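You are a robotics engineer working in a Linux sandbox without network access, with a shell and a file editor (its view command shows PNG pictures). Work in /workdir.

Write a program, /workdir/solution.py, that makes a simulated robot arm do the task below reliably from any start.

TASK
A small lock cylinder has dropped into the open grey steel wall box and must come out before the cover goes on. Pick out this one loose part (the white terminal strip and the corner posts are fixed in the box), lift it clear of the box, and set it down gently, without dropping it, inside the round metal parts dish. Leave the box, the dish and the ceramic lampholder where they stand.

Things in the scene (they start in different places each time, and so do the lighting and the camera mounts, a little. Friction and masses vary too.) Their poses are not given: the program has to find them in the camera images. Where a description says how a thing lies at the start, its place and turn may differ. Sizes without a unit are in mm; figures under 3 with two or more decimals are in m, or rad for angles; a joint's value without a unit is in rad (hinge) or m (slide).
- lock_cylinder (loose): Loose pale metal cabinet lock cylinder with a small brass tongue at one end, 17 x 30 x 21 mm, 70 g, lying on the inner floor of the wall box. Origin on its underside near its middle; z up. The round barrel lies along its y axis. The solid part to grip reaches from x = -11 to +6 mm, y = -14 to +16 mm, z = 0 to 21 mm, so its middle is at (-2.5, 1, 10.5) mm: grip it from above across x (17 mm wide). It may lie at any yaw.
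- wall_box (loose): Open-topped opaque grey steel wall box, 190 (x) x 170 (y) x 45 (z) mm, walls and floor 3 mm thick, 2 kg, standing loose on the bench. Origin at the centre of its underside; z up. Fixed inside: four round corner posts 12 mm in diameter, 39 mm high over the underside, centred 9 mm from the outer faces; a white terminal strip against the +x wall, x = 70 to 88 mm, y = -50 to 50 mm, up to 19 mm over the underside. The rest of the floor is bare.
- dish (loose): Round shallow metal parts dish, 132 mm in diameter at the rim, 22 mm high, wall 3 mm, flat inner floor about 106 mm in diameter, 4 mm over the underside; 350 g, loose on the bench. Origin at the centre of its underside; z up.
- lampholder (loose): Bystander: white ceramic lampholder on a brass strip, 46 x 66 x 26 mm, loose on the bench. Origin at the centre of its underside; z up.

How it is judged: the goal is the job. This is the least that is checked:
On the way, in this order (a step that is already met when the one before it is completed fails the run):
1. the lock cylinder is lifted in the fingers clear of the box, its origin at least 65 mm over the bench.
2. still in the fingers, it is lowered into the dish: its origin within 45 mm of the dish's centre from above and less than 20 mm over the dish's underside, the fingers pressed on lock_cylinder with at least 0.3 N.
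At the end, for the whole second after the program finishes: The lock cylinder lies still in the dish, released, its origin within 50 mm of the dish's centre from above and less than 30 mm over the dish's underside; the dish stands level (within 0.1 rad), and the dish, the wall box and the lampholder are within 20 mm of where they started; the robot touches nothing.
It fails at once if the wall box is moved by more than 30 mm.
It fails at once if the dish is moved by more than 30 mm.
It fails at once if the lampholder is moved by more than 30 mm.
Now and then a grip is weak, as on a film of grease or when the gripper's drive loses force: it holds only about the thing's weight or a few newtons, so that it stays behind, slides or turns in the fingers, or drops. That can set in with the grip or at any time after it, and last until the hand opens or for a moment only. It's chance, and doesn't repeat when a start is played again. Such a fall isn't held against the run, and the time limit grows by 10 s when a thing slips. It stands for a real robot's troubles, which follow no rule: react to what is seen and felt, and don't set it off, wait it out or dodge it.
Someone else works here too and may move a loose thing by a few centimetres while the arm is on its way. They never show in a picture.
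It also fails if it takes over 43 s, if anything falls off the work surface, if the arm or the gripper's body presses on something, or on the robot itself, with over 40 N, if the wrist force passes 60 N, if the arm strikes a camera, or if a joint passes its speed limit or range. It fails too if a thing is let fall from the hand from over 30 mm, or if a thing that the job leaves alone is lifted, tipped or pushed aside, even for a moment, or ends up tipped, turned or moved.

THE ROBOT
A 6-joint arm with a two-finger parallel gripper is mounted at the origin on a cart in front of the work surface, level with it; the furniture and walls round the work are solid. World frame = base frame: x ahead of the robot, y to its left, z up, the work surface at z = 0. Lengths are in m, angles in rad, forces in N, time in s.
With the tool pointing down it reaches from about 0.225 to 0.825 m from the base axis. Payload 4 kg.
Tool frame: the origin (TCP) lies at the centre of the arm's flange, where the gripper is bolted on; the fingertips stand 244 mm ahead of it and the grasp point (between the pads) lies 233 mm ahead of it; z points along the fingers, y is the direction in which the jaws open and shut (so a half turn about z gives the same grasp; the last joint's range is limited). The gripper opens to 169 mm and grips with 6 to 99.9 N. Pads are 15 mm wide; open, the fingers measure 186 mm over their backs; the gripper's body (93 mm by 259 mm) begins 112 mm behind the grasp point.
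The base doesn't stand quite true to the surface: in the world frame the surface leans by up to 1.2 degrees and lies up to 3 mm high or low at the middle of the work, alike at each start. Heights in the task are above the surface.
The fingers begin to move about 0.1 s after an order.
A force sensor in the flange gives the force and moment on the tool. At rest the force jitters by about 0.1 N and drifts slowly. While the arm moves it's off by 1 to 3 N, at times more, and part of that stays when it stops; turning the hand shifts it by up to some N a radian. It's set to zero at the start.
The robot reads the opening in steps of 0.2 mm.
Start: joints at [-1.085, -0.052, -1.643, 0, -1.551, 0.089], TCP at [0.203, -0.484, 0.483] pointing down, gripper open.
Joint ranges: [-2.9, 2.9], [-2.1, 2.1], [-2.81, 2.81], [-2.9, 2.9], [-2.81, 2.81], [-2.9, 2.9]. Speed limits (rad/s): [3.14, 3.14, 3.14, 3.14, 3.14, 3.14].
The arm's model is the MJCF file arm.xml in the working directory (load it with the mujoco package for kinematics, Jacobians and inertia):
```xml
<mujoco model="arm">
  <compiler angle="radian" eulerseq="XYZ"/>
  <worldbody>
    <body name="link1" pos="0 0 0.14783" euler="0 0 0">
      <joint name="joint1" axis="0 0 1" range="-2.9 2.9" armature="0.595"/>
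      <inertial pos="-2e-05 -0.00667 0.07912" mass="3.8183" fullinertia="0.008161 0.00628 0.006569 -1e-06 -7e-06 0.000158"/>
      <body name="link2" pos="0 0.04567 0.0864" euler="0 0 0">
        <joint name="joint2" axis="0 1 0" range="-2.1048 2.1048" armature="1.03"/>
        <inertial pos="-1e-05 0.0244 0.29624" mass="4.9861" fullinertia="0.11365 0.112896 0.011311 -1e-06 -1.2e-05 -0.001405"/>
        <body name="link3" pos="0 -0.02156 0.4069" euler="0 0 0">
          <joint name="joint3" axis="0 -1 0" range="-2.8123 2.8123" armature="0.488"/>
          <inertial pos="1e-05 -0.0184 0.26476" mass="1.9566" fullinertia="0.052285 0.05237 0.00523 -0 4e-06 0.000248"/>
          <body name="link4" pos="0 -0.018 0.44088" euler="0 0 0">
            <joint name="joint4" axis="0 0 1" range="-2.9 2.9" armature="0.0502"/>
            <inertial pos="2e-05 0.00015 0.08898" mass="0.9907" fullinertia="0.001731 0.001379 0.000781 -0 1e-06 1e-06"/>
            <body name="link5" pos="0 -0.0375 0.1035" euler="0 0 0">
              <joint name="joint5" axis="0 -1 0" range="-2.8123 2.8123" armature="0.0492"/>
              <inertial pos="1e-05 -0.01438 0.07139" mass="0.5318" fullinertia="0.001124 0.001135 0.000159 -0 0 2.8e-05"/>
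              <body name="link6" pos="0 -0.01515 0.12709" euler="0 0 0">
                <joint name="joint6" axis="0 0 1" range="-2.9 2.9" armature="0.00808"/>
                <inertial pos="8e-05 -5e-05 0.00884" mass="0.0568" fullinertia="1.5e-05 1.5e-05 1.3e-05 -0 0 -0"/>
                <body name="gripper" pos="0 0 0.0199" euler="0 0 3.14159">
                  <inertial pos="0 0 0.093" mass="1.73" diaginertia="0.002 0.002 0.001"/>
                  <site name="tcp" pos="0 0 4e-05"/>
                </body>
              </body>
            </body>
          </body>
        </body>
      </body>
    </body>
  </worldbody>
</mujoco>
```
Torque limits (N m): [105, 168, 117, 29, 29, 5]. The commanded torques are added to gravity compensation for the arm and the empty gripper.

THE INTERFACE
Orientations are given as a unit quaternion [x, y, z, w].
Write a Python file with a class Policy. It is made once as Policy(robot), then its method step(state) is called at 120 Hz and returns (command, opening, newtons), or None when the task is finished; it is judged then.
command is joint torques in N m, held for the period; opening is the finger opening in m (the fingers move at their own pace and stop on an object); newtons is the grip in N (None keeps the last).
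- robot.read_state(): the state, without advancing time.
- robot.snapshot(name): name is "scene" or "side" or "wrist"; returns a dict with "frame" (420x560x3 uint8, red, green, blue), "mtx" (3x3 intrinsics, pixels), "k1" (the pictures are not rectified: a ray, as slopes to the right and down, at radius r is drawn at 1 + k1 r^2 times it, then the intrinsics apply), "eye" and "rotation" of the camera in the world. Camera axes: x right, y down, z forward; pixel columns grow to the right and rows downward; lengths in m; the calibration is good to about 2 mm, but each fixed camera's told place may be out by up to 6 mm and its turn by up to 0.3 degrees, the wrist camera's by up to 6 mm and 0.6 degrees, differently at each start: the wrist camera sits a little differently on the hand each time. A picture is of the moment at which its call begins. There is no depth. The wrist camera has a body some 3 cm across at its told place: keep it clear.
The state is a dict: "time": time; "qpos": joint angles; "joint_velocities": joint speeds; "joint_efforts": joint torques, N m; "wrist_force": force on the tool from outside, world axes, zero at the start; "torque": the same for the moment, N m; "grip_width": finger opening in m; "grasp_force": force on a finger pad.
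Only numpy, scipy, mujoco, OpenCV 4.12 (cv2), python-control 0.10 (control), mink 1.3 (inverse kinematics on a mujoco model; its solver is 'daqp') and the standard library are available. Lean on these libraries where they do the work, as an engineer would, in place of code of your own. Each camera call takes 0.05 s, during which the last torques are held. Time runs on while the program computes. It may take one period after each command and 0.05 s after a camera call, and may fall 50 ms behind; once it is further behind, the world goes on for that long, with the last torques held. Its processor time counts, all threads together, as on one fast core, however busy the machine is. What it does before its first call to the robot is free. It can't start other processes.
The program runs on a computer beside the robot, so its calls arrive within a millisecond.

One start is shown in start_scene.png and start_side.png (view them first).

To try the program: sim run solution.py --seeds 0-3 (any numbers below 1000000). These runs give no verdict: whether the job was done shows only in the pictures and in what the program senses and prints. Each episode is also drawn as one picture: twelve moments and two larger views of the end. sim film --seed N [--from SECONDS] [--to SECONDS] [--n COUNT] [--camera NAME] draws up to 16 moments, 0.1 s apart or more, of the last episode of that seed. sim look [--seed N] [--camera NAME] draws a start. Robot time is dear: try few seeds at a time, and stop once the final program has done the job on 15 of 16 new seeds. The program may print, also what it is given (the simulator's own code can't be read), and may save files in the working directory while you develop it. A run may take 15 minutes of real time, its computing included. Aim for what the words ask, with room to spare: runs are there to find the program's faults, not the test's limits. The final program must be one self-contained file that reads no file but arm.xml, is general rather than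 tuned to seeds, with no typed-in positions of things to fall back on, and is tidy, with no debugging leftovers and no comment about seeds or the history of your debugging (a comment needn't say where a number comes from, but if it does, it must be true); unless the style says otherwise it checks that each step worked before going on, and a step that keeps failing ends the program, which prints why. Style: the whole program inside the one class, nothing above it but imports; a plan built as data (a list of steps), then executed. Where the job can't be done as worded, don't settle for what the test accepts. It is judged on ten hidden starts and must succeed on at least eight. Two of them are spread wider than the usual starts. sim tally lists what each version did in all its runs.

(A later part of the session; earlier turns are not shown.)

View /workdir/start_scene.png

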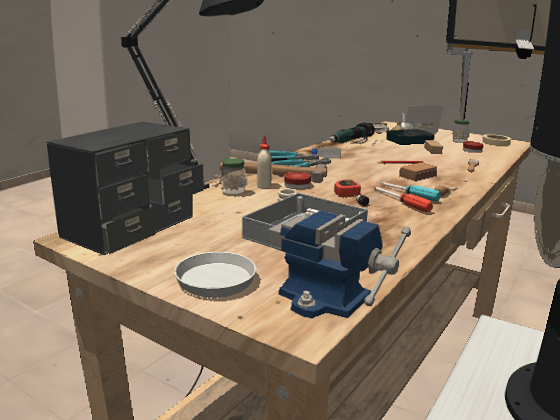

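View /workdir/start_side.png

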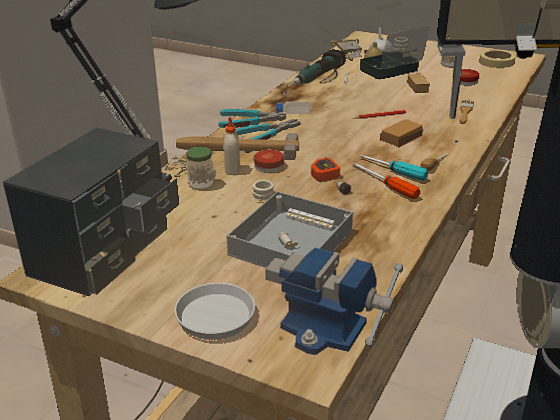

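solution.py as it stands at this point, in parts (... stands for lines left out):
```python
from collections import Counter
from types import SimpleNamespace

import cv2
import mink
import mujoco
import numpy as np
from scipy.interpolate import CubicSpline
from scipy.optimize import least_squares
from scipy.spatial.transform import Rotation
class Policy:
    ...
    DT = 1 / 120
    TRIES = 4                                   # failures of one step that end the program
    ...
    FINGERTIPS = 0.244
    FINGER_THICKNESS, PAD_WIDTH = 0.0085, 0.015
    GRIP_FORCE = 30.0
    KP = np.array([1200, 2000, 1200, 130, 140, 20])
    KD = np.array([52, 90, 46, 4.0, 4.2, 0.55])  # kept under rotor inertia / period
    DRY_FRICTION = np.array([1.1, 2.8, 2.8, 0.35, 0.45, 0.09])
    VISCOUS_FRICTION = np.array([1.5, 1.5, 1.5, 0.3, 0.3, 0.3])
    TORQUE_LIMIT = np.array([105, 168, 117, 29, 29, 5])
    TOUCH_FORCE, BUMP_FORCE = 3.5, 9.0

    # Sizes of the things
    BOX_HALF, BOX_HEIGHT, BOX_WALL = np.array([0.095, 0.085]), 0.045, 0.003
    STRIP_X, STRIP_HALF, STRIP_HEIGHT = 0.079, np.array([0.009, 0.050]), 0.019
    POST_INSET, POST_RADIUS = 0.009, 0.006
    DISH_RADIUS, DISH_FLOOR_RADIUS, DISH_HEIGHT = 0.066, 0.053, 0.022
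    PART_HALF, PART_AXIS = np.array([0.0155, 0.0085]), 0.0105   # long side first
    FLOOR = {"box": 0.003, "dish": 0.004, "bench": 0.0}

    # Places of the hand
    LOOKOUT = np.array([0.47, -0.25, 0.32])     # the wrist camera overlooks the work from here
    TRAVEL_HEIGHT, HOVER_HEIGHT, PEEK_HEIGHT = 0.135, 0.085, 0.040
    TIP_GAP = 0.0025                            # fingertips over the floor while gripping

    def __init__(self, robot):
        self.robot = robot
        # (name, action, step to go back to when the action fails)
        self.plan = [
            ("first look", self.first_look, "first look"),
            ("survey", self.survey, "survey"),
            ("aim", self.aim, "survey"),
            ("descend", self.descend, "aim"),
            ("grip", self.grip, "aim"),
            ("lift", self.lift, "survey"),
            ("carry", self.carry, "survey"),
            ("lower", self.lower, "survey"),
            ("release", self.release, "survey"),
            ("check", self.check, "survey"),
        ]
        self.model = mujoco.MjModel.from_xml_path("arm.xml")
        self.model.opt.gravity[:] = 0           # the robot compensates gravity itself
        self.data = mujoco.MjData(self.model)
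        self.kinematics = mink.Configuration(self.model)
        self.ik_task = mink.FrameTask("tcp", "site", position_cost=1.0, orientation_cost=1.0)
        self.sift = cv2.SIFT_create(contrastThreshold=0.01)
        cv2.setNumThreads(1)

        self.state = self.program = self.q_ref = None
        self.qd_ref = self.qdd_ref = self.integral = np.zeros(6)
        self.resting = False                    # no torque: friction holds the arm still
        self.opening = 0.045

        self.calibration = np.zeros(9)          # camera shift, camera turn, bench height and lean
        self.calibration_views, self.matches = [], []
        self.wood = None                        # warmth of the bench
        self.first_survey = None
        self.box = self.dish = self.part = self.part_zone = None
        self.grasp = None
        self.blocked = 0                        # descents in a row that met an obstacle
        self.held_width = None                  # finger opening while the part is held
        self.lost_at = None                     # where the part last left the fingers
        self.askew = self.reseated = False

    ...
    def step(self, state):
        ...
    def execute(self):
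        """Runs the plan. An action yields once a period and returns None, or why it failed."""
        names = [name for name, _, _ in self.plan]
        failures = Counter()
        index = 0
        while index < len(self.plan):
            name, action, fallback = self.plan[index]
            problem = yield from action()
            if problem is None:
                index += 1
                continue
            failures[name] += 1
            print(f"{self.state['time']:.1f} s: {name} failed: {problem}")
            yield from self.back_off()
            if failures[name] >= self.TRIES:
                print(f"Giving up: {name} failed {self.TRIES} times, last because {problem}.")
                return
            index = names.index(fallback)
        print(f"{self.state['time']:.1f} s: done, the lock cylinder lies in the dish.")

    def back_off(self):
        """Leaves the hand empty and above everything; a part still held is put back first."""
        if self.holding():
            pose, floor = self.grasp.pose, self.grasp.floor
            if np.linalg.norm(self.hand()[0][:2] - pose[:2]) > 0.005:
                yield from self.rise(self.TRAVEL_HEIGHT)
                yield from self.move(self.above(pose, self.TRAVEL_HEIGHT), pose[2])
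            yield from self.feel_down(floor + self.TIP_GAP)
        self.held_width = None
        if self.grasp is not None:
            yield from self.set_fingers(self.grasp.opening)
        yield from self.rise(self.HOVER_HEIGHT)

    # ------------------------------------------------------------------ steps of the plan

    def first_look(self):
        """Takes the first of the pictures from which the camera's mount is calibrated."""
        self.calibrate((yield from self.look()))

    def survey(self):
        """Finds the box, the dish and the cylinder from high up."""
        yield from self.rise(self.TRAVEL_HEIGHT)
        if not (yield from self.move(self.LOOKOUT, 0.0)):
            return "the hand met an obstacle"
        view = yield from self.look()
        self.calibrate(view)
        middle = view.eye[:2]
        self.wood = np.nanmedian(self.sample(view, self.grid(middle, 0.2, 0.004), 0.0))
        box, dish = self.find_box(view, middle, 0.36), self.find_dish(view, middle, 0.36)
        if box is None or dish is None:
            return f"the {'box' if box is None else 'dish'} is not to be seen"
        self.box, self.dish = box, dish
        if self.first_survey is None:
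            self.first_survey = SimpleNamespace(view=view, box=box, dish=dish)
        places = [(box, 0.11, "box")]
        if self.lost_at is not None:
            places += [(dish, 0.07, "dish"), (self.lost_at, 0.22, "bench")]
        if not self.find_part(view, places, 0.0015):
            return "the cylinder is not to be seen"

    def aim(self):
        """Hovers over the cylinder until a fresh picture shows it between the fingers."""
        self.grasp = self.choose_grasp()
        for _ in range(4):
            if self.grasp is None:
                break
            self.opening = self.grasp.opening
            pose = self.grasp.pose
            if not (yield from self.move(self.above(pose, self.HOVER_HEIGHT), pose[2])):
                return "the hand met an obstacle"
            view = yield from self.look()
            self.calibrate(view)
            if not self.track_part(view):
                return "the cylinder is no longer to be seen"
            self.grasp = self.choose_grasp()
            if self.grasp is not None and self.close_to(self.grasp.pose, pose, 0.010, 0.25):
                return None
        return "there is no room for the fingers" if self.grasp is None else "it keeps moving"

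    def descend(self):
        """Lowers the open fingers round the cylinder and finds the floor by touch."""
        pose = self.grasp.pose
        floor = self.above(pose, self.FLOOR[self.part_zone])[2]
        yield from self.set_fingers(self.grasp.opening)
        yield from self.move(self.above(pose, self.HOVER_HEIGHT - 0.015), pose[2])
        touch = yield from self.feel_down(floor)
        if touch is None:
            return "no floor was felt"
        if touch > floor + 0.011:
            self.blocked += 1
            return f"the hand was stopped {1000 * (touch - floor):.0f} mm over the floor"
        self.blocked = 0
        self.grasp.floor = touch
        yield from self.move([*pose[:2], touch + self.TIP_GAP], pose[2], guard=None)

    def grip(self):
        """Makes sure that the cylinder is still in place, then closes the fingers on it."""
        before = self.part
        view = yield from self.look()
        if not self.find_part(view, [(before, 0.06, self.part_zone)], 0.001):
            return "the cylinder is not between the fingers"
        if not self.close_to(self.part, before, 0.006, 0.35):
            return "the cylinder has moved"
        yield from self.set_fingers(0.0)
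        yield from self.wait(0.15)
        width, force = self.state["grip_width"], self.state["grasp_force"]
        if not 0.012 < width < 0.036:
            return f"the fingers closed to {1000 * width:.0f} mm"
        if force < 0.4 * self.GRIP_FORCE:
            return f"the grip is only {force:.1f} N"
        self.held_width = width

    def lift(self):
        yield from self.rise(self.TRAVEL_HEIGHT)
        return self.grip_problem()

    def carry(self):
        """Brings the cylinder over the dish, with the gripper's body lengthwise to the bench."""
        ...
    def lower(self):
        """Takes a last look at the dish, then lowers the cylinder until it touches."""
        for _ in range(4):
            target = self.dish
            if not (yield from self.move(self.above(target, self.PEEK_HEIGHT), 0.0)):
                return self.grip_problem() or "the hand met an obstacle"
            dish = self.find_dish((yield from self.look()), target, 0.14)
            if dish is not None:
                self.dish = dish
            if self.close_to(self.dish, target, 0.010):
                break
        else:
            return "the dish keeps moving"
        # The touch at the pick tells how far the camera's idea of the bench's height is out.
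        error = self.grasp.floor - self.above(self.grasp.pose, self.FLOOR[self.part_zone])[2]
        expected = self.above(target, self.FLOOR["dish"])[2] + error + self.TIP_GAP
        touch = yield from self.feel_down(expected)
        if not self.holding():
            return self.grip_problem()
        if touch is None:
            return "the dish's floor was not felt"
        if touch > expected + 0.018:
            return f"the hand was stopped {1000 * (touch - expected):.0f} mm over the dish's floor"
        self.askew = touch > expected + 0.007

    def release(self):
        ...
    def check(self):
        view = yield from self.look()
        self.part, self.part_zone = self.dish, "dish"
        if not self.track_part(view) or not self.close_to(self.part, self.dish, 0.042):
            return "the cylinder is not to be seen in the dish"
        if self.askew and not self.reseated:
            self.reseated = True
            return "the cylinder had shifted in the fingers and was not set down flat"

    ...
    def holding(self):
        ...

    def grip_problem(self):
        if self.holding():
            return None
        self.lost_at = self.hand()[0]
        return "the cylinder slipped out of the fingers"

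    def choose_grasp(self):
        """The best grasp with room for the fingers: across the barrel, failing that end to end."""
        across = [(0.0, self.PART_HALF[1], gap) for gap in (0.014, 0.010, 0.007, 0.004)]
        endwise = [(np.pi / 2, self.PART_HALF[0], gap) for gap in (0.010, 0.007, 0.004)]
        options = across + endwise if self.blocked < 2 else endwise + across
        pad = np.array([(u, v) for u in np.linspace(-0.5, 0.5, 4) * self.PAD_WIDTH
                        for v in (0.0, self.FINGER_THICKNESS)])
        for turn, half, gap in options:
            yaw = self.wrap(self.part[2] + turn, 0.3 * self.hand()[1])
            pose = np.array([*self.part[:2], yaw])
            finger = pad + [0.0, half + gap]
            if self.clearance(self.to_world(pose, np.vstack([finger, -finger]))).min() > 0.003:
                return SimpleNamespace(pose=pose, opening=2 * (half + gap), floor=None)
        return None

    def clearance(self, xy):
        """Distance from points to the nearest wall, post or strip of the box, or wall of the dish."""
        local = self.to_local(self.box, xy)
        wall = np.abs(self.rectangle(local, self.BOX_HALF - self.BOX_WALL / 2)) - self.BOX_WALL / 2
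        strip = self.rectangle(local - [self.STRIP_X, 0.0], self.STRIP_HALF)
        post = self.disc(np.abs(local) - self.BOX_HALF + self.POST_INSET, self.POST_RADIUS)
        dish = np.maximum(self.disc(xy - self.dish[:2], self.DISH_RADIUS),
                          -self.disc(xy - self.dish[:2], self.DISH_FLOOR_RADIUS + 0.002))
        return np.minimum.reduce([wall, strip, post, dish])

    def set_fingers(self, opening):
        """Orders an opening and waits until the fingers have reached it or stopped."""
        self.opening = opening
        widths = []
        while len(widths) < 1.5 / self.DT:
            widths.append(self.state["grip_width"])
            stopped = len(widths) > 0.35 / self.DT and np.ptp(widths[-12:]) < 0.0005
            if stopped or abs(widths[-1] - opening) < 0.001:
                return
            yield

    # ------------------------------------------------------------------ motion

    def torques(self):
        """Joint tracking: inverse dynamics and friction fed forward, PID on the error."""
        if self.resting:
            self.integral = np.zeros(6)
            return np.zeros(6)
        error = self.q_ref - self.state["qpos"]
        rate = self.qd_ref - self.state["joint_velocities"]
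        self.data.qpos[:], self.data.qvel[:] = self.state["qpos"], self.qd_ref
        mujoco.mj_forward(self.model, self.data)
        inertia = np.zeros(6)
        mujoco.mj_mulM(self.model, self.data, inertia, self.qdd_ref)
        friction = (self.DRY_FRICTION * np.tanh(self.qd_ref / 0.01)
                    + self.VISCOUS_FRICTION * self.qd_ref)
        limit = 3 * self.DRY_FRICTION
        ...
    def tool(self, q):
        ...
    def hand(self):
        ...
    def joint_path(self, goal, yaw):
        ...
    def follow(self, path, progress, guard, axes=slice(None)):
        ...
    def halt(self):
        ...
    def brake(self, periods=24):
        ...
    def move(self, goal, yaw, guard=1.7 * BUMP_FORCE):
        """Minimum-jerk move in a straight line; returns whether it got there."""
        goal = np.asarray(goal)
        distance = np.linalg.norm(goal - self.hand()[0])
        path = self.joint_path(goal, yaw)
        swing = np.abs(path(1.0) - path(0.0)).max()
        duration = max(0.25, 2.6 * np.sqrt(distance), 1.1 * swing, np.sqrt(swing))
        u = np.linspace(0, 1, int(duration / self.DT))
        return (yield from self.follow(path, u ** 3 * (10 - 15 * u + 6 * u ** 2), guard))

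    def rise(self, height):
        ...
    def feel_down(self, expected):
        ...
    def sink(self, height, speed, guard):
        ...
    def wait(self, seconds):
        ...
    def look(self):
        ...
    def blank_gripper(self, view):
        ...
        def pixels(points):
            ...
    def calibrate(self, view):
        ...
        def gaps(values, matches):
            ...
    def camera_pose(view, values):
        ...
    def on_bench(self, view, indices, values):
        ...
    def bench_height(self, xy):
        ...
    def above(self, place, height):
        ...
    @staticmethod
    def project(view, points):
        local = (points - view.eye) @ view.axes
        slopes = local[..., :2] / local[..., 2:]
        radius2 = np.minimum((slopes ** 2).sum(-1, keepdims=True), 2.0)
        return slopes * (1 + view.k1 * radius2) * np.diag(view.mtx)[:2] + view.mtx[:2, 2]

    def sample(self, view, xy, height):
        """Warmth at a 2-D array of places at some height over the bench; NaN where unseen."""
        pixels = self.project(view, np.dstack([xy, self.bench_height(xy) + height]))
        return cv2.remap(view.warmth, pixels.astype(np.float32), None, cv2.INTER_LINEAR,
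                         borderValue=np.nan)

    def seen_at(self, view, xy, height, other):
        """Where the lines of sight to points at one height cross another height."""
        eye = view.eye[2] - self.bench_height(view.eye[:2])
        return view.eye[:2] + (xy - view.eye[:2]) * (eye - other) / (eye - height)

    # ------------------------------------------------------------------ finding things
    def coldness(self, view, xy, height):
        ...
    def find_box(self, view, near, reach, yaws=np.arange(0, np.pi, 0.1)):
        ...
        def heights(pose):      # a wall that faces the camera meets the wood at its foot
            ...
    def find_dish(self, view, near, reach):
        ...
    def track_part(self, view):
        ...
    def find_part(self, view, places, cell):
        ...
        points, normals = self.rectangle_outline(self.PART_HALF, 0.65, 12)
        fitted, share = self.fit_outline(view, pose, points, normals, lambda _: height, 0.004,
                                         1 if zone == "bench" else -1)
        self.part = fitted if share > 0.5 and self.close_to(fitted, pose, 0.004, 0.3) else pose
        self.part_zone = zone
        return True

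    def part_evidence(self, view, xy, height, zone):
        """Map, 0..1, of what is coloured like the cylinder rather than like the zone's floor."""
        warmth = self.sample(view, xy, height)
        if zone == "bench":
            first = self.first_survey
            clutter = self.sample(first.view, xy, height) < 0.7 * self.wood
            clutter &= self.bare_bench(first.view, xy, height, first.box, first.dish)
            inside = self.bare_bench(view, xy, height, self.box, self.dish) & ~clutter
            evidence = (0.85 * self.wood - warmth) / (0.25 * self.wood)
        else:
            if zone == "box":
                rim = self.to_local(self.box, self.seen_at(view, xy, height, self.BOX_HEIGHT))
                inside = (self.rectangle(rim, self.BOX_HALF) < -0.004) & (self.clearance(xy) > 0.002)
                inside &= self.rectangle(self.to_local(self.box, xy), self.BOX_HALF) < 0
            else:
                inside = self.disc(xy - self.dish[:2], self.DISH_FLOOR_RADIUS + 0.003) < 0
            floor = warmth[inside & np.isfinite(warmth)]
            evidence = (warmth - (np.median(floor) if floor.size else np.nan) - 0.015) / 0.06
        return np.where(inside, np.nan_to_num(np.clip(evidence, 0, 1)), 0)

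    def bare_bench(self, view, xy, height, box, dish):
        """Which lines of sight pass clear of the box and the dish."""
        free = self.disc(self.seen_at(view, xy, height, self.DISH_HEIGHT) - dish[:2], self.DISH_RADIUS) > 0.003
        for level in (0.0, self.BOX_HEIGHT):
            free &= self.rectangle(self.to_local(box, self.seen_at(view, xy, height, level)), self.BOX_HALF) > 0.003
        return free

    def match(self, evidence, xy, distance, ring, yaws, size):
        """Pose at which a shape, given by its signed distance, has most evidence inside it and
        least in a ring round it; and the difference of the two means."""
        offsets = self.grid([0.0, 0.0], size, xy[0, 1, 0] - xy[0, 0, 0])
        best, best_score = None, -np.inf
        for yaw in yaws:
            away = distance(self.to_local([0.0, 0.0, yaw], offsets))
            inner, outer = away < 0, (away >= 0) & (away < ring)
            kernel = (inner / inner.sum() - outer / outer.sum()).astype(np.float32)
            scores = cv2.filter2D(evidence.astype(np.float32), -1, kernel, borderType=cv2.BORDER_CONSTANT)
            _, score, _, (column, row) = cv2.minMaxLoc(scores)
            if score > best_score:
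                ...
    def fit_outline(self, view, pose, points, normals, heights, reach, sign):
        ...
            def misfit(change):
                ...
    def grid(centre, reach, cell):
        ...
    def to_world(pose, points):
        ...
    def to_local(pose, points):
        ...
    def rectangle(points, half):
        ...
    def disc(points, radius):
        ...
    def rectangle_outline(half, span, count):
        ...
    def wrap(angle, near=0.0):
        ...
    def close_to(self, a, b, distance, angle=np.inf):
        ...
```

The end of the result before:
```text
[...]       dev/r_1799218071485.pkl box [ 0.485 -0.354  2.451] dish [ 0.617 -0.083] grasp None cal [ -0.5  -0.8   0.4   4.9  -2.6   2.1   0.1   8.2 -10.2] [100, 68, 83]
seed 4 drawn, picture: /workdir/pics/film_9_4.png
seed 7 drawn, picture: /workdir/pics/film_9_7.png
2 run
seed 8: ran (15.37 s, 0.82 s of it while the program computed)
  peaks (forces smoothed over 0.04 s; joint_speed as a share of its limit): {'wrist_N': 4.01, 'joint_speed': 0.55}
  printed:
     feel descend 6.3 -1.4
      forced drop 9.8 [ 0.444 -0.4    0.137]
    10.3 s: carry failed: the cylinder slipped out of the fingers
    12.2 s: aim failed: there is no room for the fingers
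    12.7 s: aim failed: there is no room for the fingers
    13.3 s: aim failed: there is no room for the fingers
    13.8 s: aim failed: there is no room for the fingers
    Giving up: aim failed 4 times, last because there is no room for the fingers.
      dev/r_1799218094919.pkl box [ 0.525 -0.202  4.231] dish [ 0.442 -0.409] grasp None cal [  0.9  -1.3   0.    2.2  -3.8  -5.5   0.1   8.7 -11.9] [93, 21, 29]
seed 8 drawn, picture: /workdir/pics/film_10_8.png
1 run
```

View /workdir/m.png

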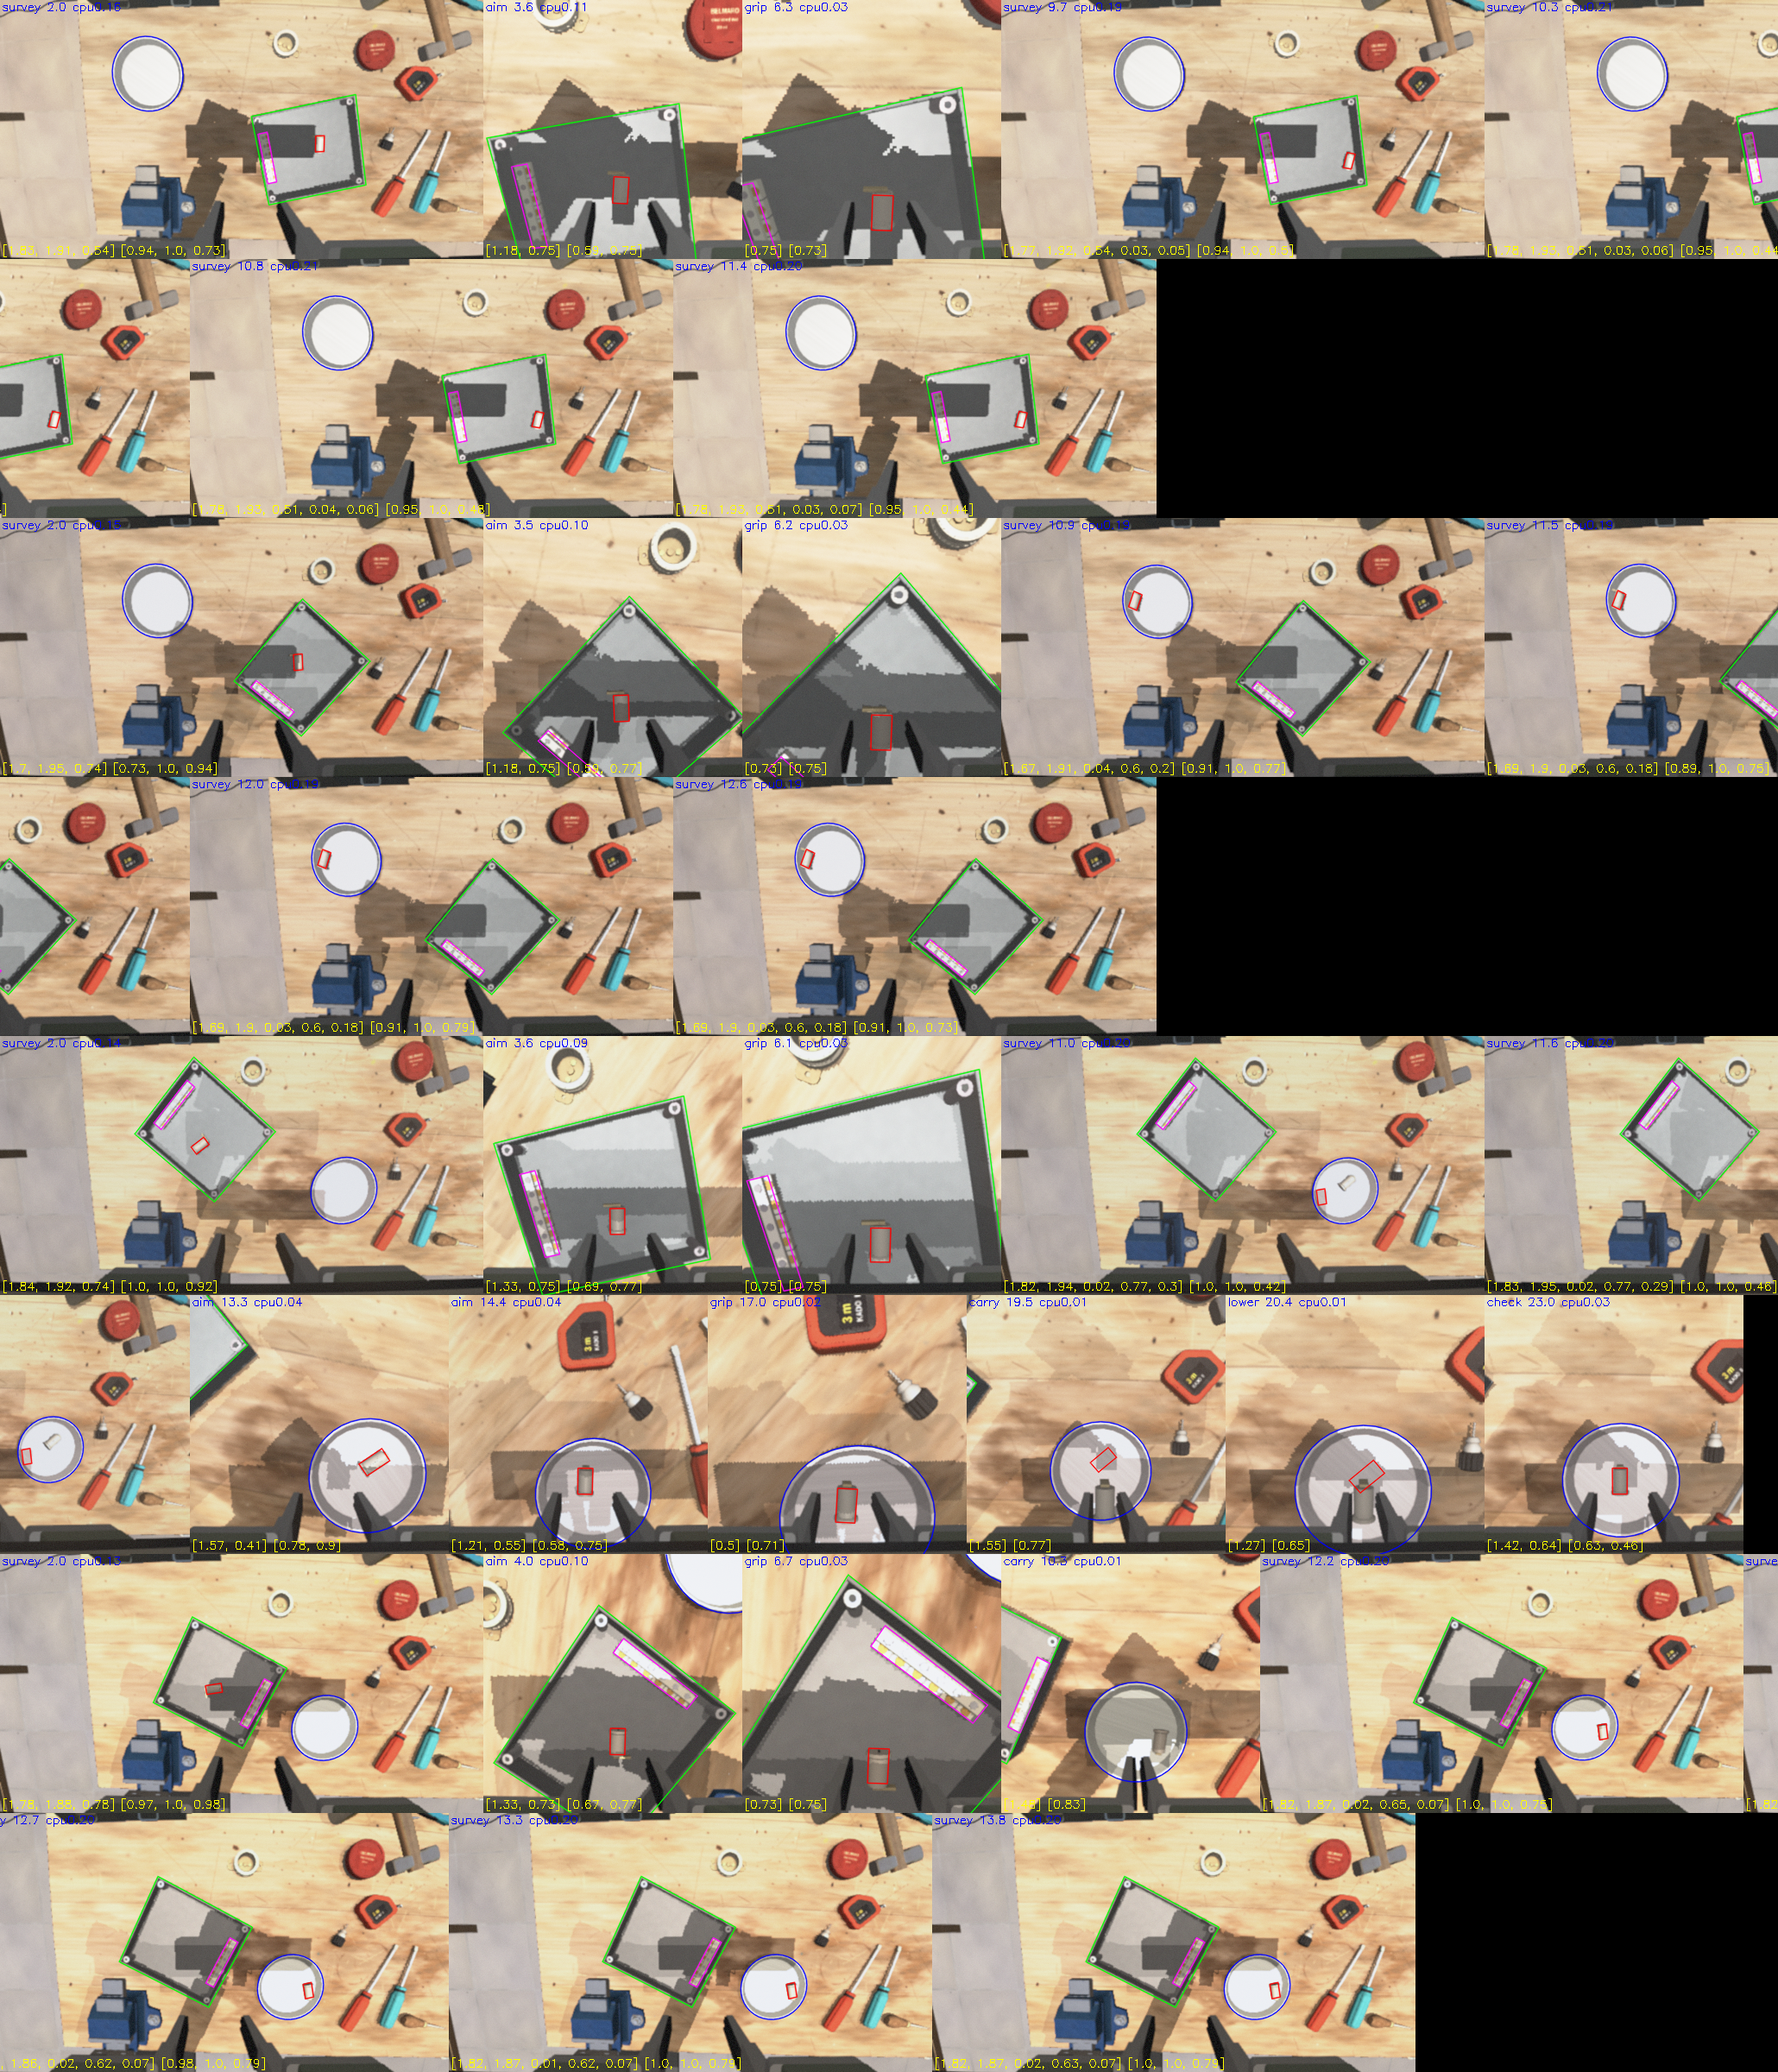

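```bash
cd /workdir; cat > dev/ev.py <<'E'
import sys,pickle,cv2,glob,numpy as np
sys.path.insert(0,'.');from solution import Policy
def views(f):
    S,L,E=pickle.load(open(f,'rb'))
    class R:
        def snapshot(s,n): return s.c
    r=R();P=Policy(r)
    for c in S:
        r.c=c;P.state=dict(c['st'],joint_velocities=np.zeros(6));P.calibration=c['cal'];P.q_ref=np.array(c['st']['qpos']);g=P.look()
        try:
            while 1: next(g)
        except StopIteration as e: v=e.value
        P.box,P.dish,P.part,P.part_zone,P.wood=c['box'],c['dish'],c['part'],c['zone'],c['wood']
        if c['step']=='survey' and P.first_survey is None:
            from types import SimpleNamespace as N; P.first_survey=N(view=v,box=P.box,dish=P.dish)
        yield P,v,c
if __name__=='__main__':
  T=[]
  for f in sorted(glob.glob('dev/r_*'))[-4:]:
    last=None
    for P,v,c in views(f):
        if c['step'] in('survey','aim','grip','check') and c['st']['time']>8 and (c['step']!='survey' or last!='survey'):
            z=c['zone'];ctr=P.dish if z=='dish' else P.part;xy=P.grid(ctr,.075,.001);h=P.FLOOR[z]+.0105
            w=P.sample(v,xy,h);e=P.part_evidence(v,xy,h,z)
            px=P.project(v,np.dstack([xy,P.bench_height(xy)+h])).astype(np.float32);im=cv2.remap(c['frame'][:,:,::-1].copy(),px,None,1)
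            col=cv2.applyColorMap(np.clip((np.nan_to_num(w)+.15)/.5*255,0,255).astype(np.uint8),2)
            T.append(cv2.resize(np.vstack([im,col,cv2.cvtColor((e*255).astype(np.uint8),8)]),None,fx=1.6,fy=1.6))
        if c['st']['time']>8:last=c['step']
  cv2.imwrite('m.png',np.hstack(T))
E
python dev/ev.py
```

View /workdir/m.png

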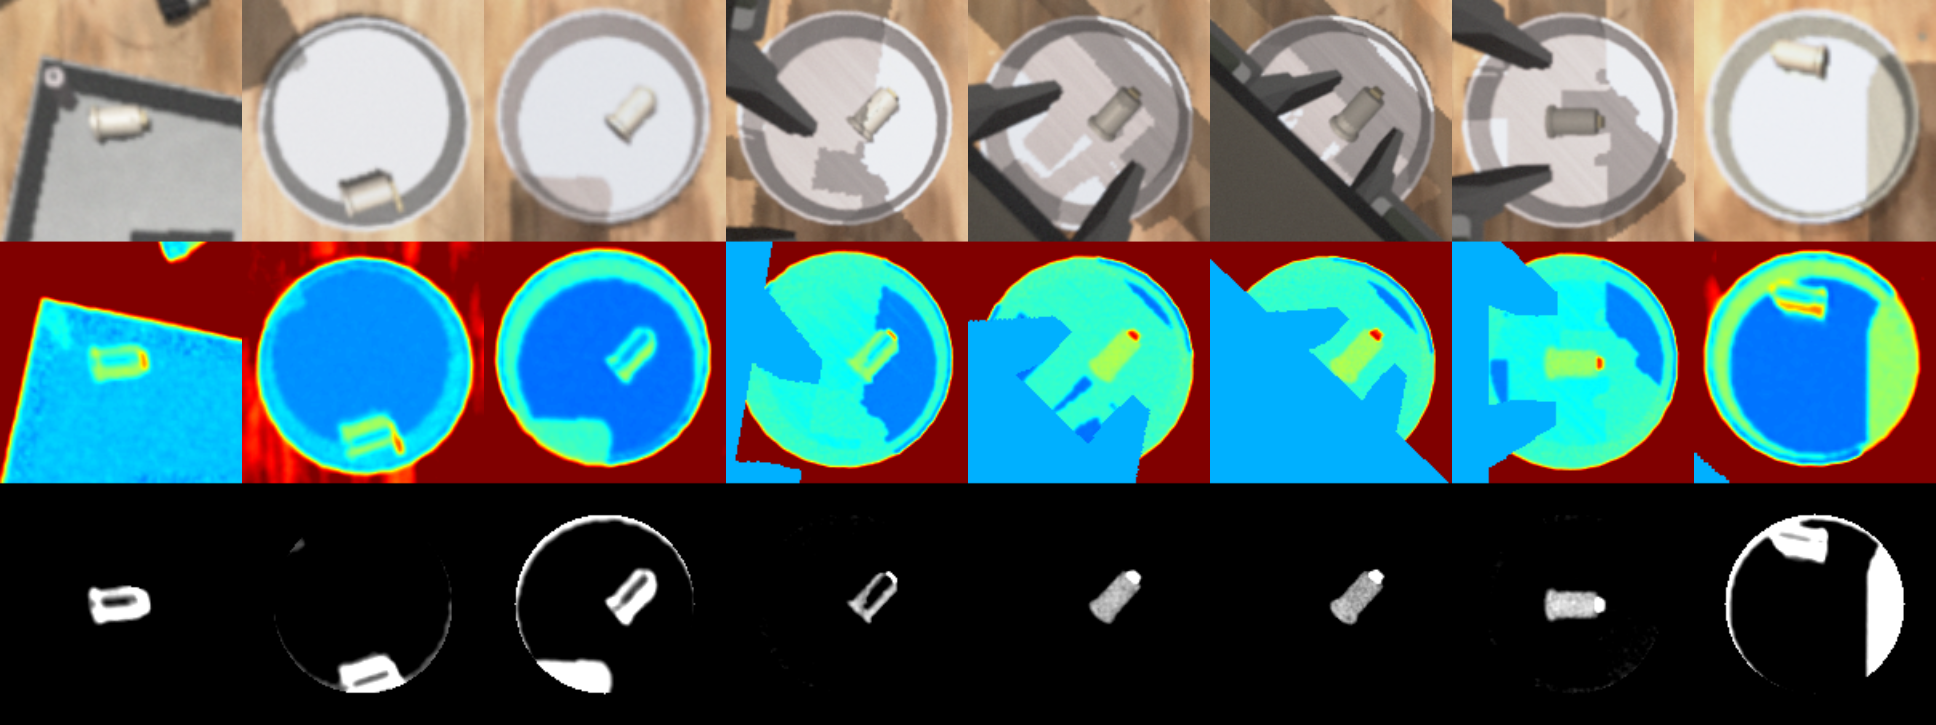

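```bash
cd /workdir; python - <<'E'
s=open('solution.py').read()
def rep(a,b):
    global s
    assert s.count(a)==1,a
    s=s.replace(a,b)
def cut(a,b,new):
    global s
    i=s.index(a);j=s.index(b,i);s=s[:i]+new+s[j:]
rep("from collections import Counter\n","from collections import Counter\nfrom itertools import product\n")
cut("    def part_evidence","    def bare_bench",'''    def part_evidence(self, view, xy, height, zone):
        """Map, 0..1, of what is coloured like the cylinder rather than like the zone's floor."""
        cell = xy[0, 1, 0] - xy[0, 0, 0]
        warmth = self.sample(view, xy, height)
        inside = np.isfinite(warmth)
        if zone == "bench":
            first = self.first_survey
            clutter = self.sample(first.view, xy, height) < 0.7 * self.wood
            clutter &= self.bare_bench(first.view, xy, height, first.box, first.dish)
            inside &= self.bare_bench(view, xy, height, self.box, self.dish) & ~clutter
            evidence = (0.85 * self.wood - warmth) / (0.25 * self.wood)
        else:
            if zone == "box":
                rim = self.to_local(self.box, self.seen_at(view, xy, height, self.BOX_HEIGHT))
                inside &= (self.rectangle(rim, self.BOX_HALF) < -0.004) & (self.clearance(xy) > 0.001)
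                inside &= self.rectangle(self.to_local(self.box, xy), self.BOX_HALF) < 0
            else:
                rim = self.seen_at(view, xy, height, self.DISH_HEIGHT) - self.dish[:2]
                inside &= self.disc(rim, self.DISH_RADIUS) < -0.005
            # Light and shadow differ in colour, so compare with floor of the same brightness,
            # in groups too large for the cylinder to sway their medians.
            groups = int(inside.sum() * cell ** 2 / 0.0011)
            if groups == 0:
                return np.zeros(warmth.shape)
            brightness = self.sample(view, xy, height, view.grey.astype(np.float32))
            floor = np.c_[brightness[inside], warmth[inside]]
            medians = [np.median(group, axis=0)
                       for group in np.array_split(floor[floor[:, 0].argsort()], groups)]
            evidence = (warmth - np.interp(brightness, *np.transpose(medians)) - 0.015) / 0.05
        evidence = np.where(inside, np.clip(evidence, 0, 1), 0).astype(np.float32)
        glint = cv2.getStructuringElement(cv2.MORPH_ELLIPSE, (2 * round(0.004 / cell) + 1,) * 2)
        return cv2.morphologyEx(evidence, cv2.MORPH_CLOSE, glint)

''')
cut("    def sample(","    def seen_at",'''    def sample(self, view, xy, height, image=None):
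        """Warmth, or another image, at a 2-D array of places over the bench; NaN where unseen."""
        pixels = self.project(view, np.dstack([xy, self.bench_height(xy) + height]))
        return cv2.remap(view.warmth if image is None else image, pixels.astype(np.float32), None,
                         cv2.INTER_LINEAR, borderValue=np.nan)

''')
cut("    def choose_grasp","    def set_fingers",'''    def choose_grasp(self):
        """The best grasp that leaves room for the fingers, or None. It is square across the
        barrel's middle where possible; by a wall it is narrower, offset, skewed or end to end."""
        endwise, skew, gap, slide, lean = np.array(list(product(
            (0, 1), (0, -0.15, 0.15, -0.3, 0.3), (0.014, 0.009, 0.005, 0.003),
            (0, -0.002, 0.002, -0.004, 0.004), (0, -0.5, 0.5)))).T
        yaw = self.part[2] + endwise * np.pi / 2 + skew
        along, across = np.c_[np.cos(yaw), np.sin(yaw)], np.c_[-np.sin(yaw), np.cos(yaw)]
        centre = self.part[:2] + slide[:, None] * along + (lean * gap)[:, None] * across
        half = (np.where(endwise, *self.PART_HALF) / np.cos(skew) + gap
                + (self.PAD_WIDTH / 2 + np.abs(slide)) * np.tan(np.abs(skew)))
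        room = np.min([self.clearance(centre + u * self.PAD_WIDTH * along + side * (half + v)[:, None] * across)
                       for u, v, side in product((-0.5, 0, 0.5), (0, self.FINGER_THICKNESS), (-1, 1))], axis=0)
        play = gap * (1 - np.abs(lean))
        merit = (np.minimum(room, 0.004) + 0.6 * np.minimum(play, 0.004) + 0.05 * play
                 - 0.2 * np.abs(slide) - 0.003 * np.abs(skew)
                 - 0.0015 * endwise - 0.005 * self.blocked[endwise.astype(int)])
        best = np.argmax(np.where(room > -0.002, merit, -np.inf))
        if room[best] <= -0.002:
            return None
        return SimpleNamespace(pose=np.array([*centre[best], self.choose_heading(yaw[best])]),
                               opening=2 * half[best], endwise=int(endwise[best]), height=None)

    def choose_heading(self, yaw):
        """Of the headings that give the same grasp, a near one from which no wall of the box
        hides the cylinder."""
        bearing, present = np.arctan2(self.part[1], self.part[0]), self.hand()[1]

        def cost(heading):
            sight = self.to_world([*self.part[:2], heading], np.array([[0.0, 0.0], [0.022, 0.0]]))
            within = self.rectangle(self.to_local(self.box, sight), self.BOX_HALF) < 0
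            return abs(heading - present / 2) + 4 * (within[0] != within[1])

        headings = self.wrap(yaw) + np.array([-np.pi, 0, np.pi])
        return min((h for h in headings if abs(h - bearing) < 2.6 and abs(h) < 3.0), key=cost)

    def clearance(self, xy):
        """Distance from points to the nearest wall, post or strip of the box, or wall of the dish."""
        local = self.to_local(self.box, xy)
        wall = np.abs(self.rectangle(local, self.BOX_HALF - self.BOX_WALL / 2)) - self.BOX_WALL / 2
        strip = self.rectangle(local - [self.STRIP_X, 0.0], self.STRIP_HALF)
        post = self.disc(np.abs(local) - self.BOX_HALF + self.POST_INSET, self.POST_RADIUS)
        dish = np.maximum(self.disc(xy - self.dish[:2], self.DISH_RADIUS),
                          -self.disc(xy - self.dish[:2], self.DISH_FLOOR_RADIUS + 0.003))
        return np.minimum.reduce([wall, strip, post, dish])

''')
rep("self.blocked = 0                        # descents in a row that met an obstacle","self.blocked = np.zeros(2)              # stopped descents: across the barrel, end to end")
cut("    def aim(self)","    def lift(self)",'''    def aim(self):
        """Hovers over the cylinder until a fresh picture shows it where it was thought to be."""
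        for _ in range(4):
            before, grasp = self.part, self.choose_grasp()
            if grasp is None:
                pose = [*before[:2], self.choose_heading(before[2])]
            else:
                pose, self.opening = grasp.pose, grasp.opening
            if not (yield from self.move(self.above(pose, self.HOVER_HEIGHT), pose[2])):
                return "the hand met an obstacle"
            view = yield from self.look()
            self.calibrate(view)
            if not self.track_part(view):
                return "the cylinder is no longer to be seen"
            if self.close_to(self.part, before, 0.010, 0.25):
                self.grasp = self.choose_grasp()
                return "there is no room for the fingers" if self.grasp is None else None
        return "the cylinder keeps moving"

    def descend(self):
        """Lowers the open fingers round the cylinder and finds the floor by touch."""
        pose = self.grasp.pose
        floor = self.above(pose, self.FLOOR[self.part_zone])[2]
        self.opening = self.grasp.opening
        if not (yield from self.move(self.above(pose, self.HOVER_HEIGHT - 0.005), pose[2])):
            return "the hand met an obstacle"
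        touch = yield from self.feel_down(floor)
        if touch is None:
            return "no floor was felt"
        if touch > floor + 0.009:
            self.blocked[self.grasp.endwise] += 0.5
            return f"the hand was stopped {1000 * (touch - floor):.0f} mm over the floor"
        self.grasp.height = touch + np.clip(floor + 0.005 - touch, 0.001, self.TIP_GAP)
        yield from self.move([*pose[:2], self.grasp.height], pose[2], guard=None)

    def grip(self):
        """Makes sure that the cylinder has not moved meanwhile, then closes the fingers on it."""
        before = self.part
        view = yield from self.look()
        seen = self.find_part(view, [(before, 0.06, self.part_zone)], 0.001)
        if seen and not self.close_to(self.part, before, 0.007, 0.4):
            return "the cylinder has moved"
        yield from self.set_fingers(0.0)
        yield from self.wait(0.15)
        width, force = self.state["grip_width"], self.state["grasp_force"]
        if not 0.012 < width < 0.038:
            return f"the fingers closed to {1000 * width:.0f} mm"
        if force < 0.4 * self.GRIP_FORCE:
            return f"the grip is only {force:.1f} N"
        self.held_width = width
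        self.grasp.over_floor = self.grasp.height - self.above(before, self.FLOOR[self.part_zone])[2]

''')
rep("height=None)\n\n    def choose_heading","height=None, over_floor=None)\n\n    def choose_heading")
rep('''                               opening=2 * half[best], endwise=int(endwise[best]), height''','''                               opening=2 * half[best], endwise=int(endwise[best]),
                               height''')
cut("        # The touch at the pick","        touch = yield from self.feel_down(expected)",'''        expected = self.above(target, self.FLOOR["dish"] + self.grasp.over_floor)[2]
''')
cut("    def back_off","    # -----",'''    def back_off(self):
        """Leaves the hand empty and above everything; a part still held is put back first."""
        if self.holding():
            pose = self.grasp.pose
            yield from self.rise(self.TRAVEL_HEIGHT)
            yield from self.move(self.above(pose, self.TRAVEL_HEIGHT), pose[2], guard=None)
            yield from self.feel_down(self.grasp.height)
            self.lost_at = self.hand()[0]
        self.held_width = None
        if self.grasp is not None:
            yield from self.set_fingers(self.grasp.opening)
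        yield from self.rise(self.HOVER_HEIGHT)

''')
rep("0.135, 0.085, 0.040","0.105, 0.085, 0.040")
rep('''        duration = max(0.25, 2.6 * np.sqrt(distance), 1.1 * swing, np.sqrt(swing))
''','''        duration = max(0.25, 2.6 * np.sqrt(distance), 1.1 * swing, np.sqrt(swing))
        if self.holding():
            duration = max(duration, 1.875 * distance / self.CARRY_SPEED)
''')
rep("    TOUCH_FORCE,","    CARRY_SPEED = 0.2\n    TOUCH_FORCE,")
rep('''        if not (yield from self.move(self.LOOKOUT, 0.0)):''','''        aside = self.SIDE_STEPS[self.failures["survey"] % len(self.SIDE_STEPS)]
        if not (yield from self.move(self.LOOKOUT + [0.0, aside, 0.0], 0.0)):''')
rep("    TRAVEL_HEIGHT, HOVER","    SIDE_STEPS = (0.0, 0.13, -0.13)             # other viewpoints, for things hidden behind walls\n    TRAVEL_HEIGHT, HOVER")
rep("        failures = Counter()\n","")
s=s.replace(" failures[name]"," self.failures[name]")
rep("        self.state = self.program","        self.failures = Counter()\n        self.state = self.program")
rep('(self.lost_at, 0.22, "bench")','(self.lost_at, 0.25, "bench")')
rep("not self.close_to(self.part, self.dish, 0.042)","not self.close_to(self.part, self.dish, 0.045)")
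rep('''        yield from self.set_fingers(self.grasp.opening)
        if self.state["grip_width"] < self.grasp.opening - 0.004:''','''        yield from self.set_fingers(self.state["grip_width"] + 0.024)
        if self.state["grip_width"] < self.opening - 0.004:''')
open('solution.py','w').write(s)
E
cat > dev/off.py <<'E'
import sys,time;sys.path.insert(0,'dev')
from ev import *
for f in sorted(glob.glob('dev/r_*')):
    o=[]
    for P,v,c in views(f):
        if c['step'] not in('survey','aim','grip','check') or c['part'] is None: continue
        z=c['zone'];sv=c['step']=='survey';old=P.part
        sc=[];m=P.match
        def mm(e,xy,*a):
            p,s=m(e,xy,*a);e=e.copy();e[np.linalg.norm(xy-p[:2],axis=2)<.022]=0;sc.append((round(s,2),round(m(e,xy,*a)[1],2)));return p,s
        P.match=mm
        pl=[(P.box,.11,'box'),(P.dish,.07,'dish'),(P.dish,.25,'bench')] if sv else [(old,.08,z)]
        ok=P.find_part(v,pl,.0015 if sv else .001);del P.match
        t=time.time();g=P.choose_grasp();t=time.time()-t
        print(f[-9:-4],c['step'],P.part_zone,sc,'d',round(np.linalg.norm(P.part[:2]-old[:2])*1e3,1),round(P.wrap(P.part[2]-old[2]),2),g and (g.endwise,round(g.opening*1e3),(P.to_local(P.part,g.pose[:2])*1e3).round(1),round(g.pose[2],2)),round(t,3))
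E
python dev/off.py | sed 's/np.float64//g'; python dev/ev.py
```

View /workdir/m.png

```text
24530 survey box [(0.75, 0.23), (0.0, 0.0), (0.39, 0.32)] d 0.2 -0.01 (0, 45, array([0., 0.]), (1.21)) 0.001
24530 aim box [(0.74, 0.34)] d 0.2 0.02 (0, 45, array([0., 0.]), (1.23)) 0.001
24530 grip box [(0.75, 0.36)] d 0.0 0.0 (0, 45, array([0., 0.]), (1.22)) 0.001
24530 check dish [(0.73, 0.15)] d 0.2 0.0 (0, 45, array([0., 0.]), (-0.11)) 0.001
24530 survey dish [(0.21, 0.18), (0.77, 0.02), (0.4, 0.32)] d 0.4 0.01 (0, 45, array([0., 0.]), (-0.14)) 0.001
24530 aim dish [(0.75, 0.06)] d 0.2 0.0 (0, 45, array([0., 0.]), (-0.15)) 0.001
24530 grip dish [(0.68, 0.04)] d 0.4 0.0 (0, 45, array([0., 0.]), (-0.11)) 0.001
24530 check dish [(0.78, 0.14)] d 0.1 0.01 (0, 45, array([0., 0.]), (-0.03)) 0.001
18770 survey box [(0.69, 0.1), (0.0, 0.0), (0.08, 0.06)] d 1.4 0.02 (0, 45, array([0., 0.]), (-0.99)) 0.001
18770 aim box [(0.73, 0.09)] d 0.6 0.01 (0, 45, array([0., 0.]), (-1.0)) 0.001
18770 grip box [(0.72, 0.13)] d 3.9 0.0 (0, 45, array([0., 0.]), (-1.01)) 0.001
18770 check dish [(0.77, 0.03)] d 0.3 -0.0 (0, 45, array([0., 0.]), (0.03)) 0.001
19220 survey box [(0.76, 0.07), (0.11, 0.03), (0.36, 0.3)] d 0.0 0.0 (0, 45, array([0., 0.]), (-0.29)) 0.001
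19220 aim box [(0.76, 0.03)] d 0.2 0.0 (0, 45, array([0., 0.]), (-0.32)) 0.001
19220 grip box [(0.81, 0.07)] d 0.1 -0.0 (0, 45, array([0., 0.]), (-0.32)) 0.001
19220 check dish [(0.78, 0.1)] d 0.6 -0.01 (0, 45, array([0., 0.]), (0.0)) 0.001
19294 survey box [(0.8, 0.09), (0.01, 0.01), (0.2, 0.19)] d 0.4 -0.02 (0, 45, array([0., 0.]), (-1.1)) 0.001
19294 aim box [(0.74, 0.29)] d 0.2 0.01 (0, 45, array([0., 0.]), (-1.14)) 0.001
19294 grip box [(0.74, 0.29)] d 0.0 0.0 (0, 45, array([0., 0.]), (-1.1)) 0.001
19294 check dish [(0.4, 0.14)] d 3.5 0.01 (0, 45, array([0., 0.]), (0.04)) 0.001
54740 survey box [(0.7, 0.06), (0.0, 0.0), (0.3, 0.25)] d 0.2 0.02 (0, 45, array([0., 0.]), (0.06)) 0.001
54740 aim box [(0.45, 0.03)] d 5.9 -0.01 (0, 45, array([0., 0.]), (-0.02)) 0.001
54740 grip box [(0.43, 0.07)] d 7.4 0.01 (0, 45, array([0., 0.]), (-0.03)) 0.001
54740 survey box [(0.69, 0.05), (0.0, 0.0), (0.39, 0.32)] d 1.2 0.08 (0, 45, array([-0.,  7.]), (-0.1)) 0.001
54740 survey box [(0.68, 0.05), (0.0, 0.0), (0.39, 0.32)] d 1.5 0.0 (0, 45, array([0., 7.]), (-0.17)) 0.001
54740 survey box [(0.68, 0.04), (0.0, 0.0), (0.39, 0.32)] d 1.5 0.0 (0, 45, array([0., 7.]), (-0.17)) 0.001
54740 survey box [(0.69, 0.05), (0.0, 0.0), (0.39, 0.35)] d 0.0 0.0 (0, 45, array([0., 7.]), (-0.17)) 0.001
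71485 survey box [(0.72, 0.11), (0.0, 0.0), (0.17, 0.12)] d 0.0 0.0 (0, 45, array([0., 0.]), (0.09)) 0.001
71485 aim box [(0.73, 0.16)] d 0.0 0.01 (0, 45, array([0., 0.]), (0.13)) 0.001
71485 grip box [(0.72, 0.14)] d 0.0 0.01 (0, 45, array([0., 0.]), (0.11)) 0.001
71485 survey dish [(0.08, 0.07), (0.7, 0.06), (0.38, 0.38)] d 0.3 0.03 (0, 45, array([-0., -7.]), (-0.38)) 0.001
71485 survey dish [(0.07, 0.07), (0.7, 0.06), (0.29, 0.28)] d 0.2 -0.02 (0, 45, array([-0., -7.]), (-0.47)) 0.001
71485 survey dish [(0.07, 0.07), (0.71, 0.06), (0.29, 0.28)] d 0.0 0.0 (0, 45, array([-0., -7.]), (-0.39)) 0.001
71485 survey dish [(0.07, 0.07), (0.7, 0.06), (0.29, 0.29)] d 0.1 0.03 (0, 45, array([-0., -7.]), (-0.42)) 0.001
76549 survey box [(0.74, 0.05), (0.22, 0.0), (0.28, 0.26)] d 1.6 0.01 (0, 45, array([0., 0.]), (-0.94)) 0.001
76549 aim box [(0.74, 0.11)] d 0.0 -0.01 (0, 45, array([0., 0.]), (-0.95)) 0.001
76549 grip box [(0.74, 0.13)] d 0.0 -0.0 (0, 45, array([0., 0.]), (-0.96)) 0.001
76549 survey dish [(0.04, 0.04), (0.69, 0.0), (0.45, 0.43)] d 57.8 -1.01 (0, 45, array([0., 0.]), (-0.83)) 0.001
76549 survey dish [(0.03, 0.03), (0.71, 0.02), (0.48, 0.44)] d 59.1 -1.01 (0, 45, array([0., 0.]), (-0.84)) 0.001
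76549 aim dish [(0.68, 0.0)] d 0.1 0.02 (0, 45, array([0., 0.]), (-0.77)) 0.001
76549 aim dish [(0.62, 0.0)] d 0.6 0.02 (0, 45, array([0., 0.]), (-0.79)) 0.001
76549 grip dish [(0.6, 0.01)] d 0.0 0.0 (0, 45, array([0., 0.]), (-0.87)) 0.001
76549 check dish [(0.46, 0.0)] d 1.0 0.0 (0, 45, array([0., 0.]), (0.0)) 0.001
94919 survey box [(0.72, 0.1), (0.07, 0.03), (0.18, 0.12)] d 0.0 0.0 (0, 45, array([0., 0.]), (-1.42)) 0.001
94919 aim box [(0.72, 0.07)] d 0.1 -0.03 (0, 45, array([0., 0.]), (-1.46)) 0.001
94919 grip box [(0.72, 0.09)] d 0.1 0.0 (0, 45, array([0., 0.]), (-1.46)) 0.001
94919 survey dish [(0.08, 0.07), (0.76, 0.05), (0.25, 0.23)] d 0.0 0.03 (0, 47, array([-1. , -6.9]), (0.08)) 0.001
94919 survey dish [(0.09, 0.09), (0.79, 0.13), (0.26, 0.21)] d 0.2 0.03 (0, 50, array([-2.1, -6.7]), (-0.04)) 0.001
94919 survey dish [(0.09, 0.08), (0.78, 0.14), (0.25, 0.25)] d 0.1 0.01 (0, 50, array([-2.1, -6.7]), (-0.04)) 0.001
94919 survey dish [(0.09, 0.09), (0.78, 0.11), (0.26, 0.24)] d 0.2 0.0 (0, 50, array([-2.1, -6.7]), (-0.06)) 0.001
```

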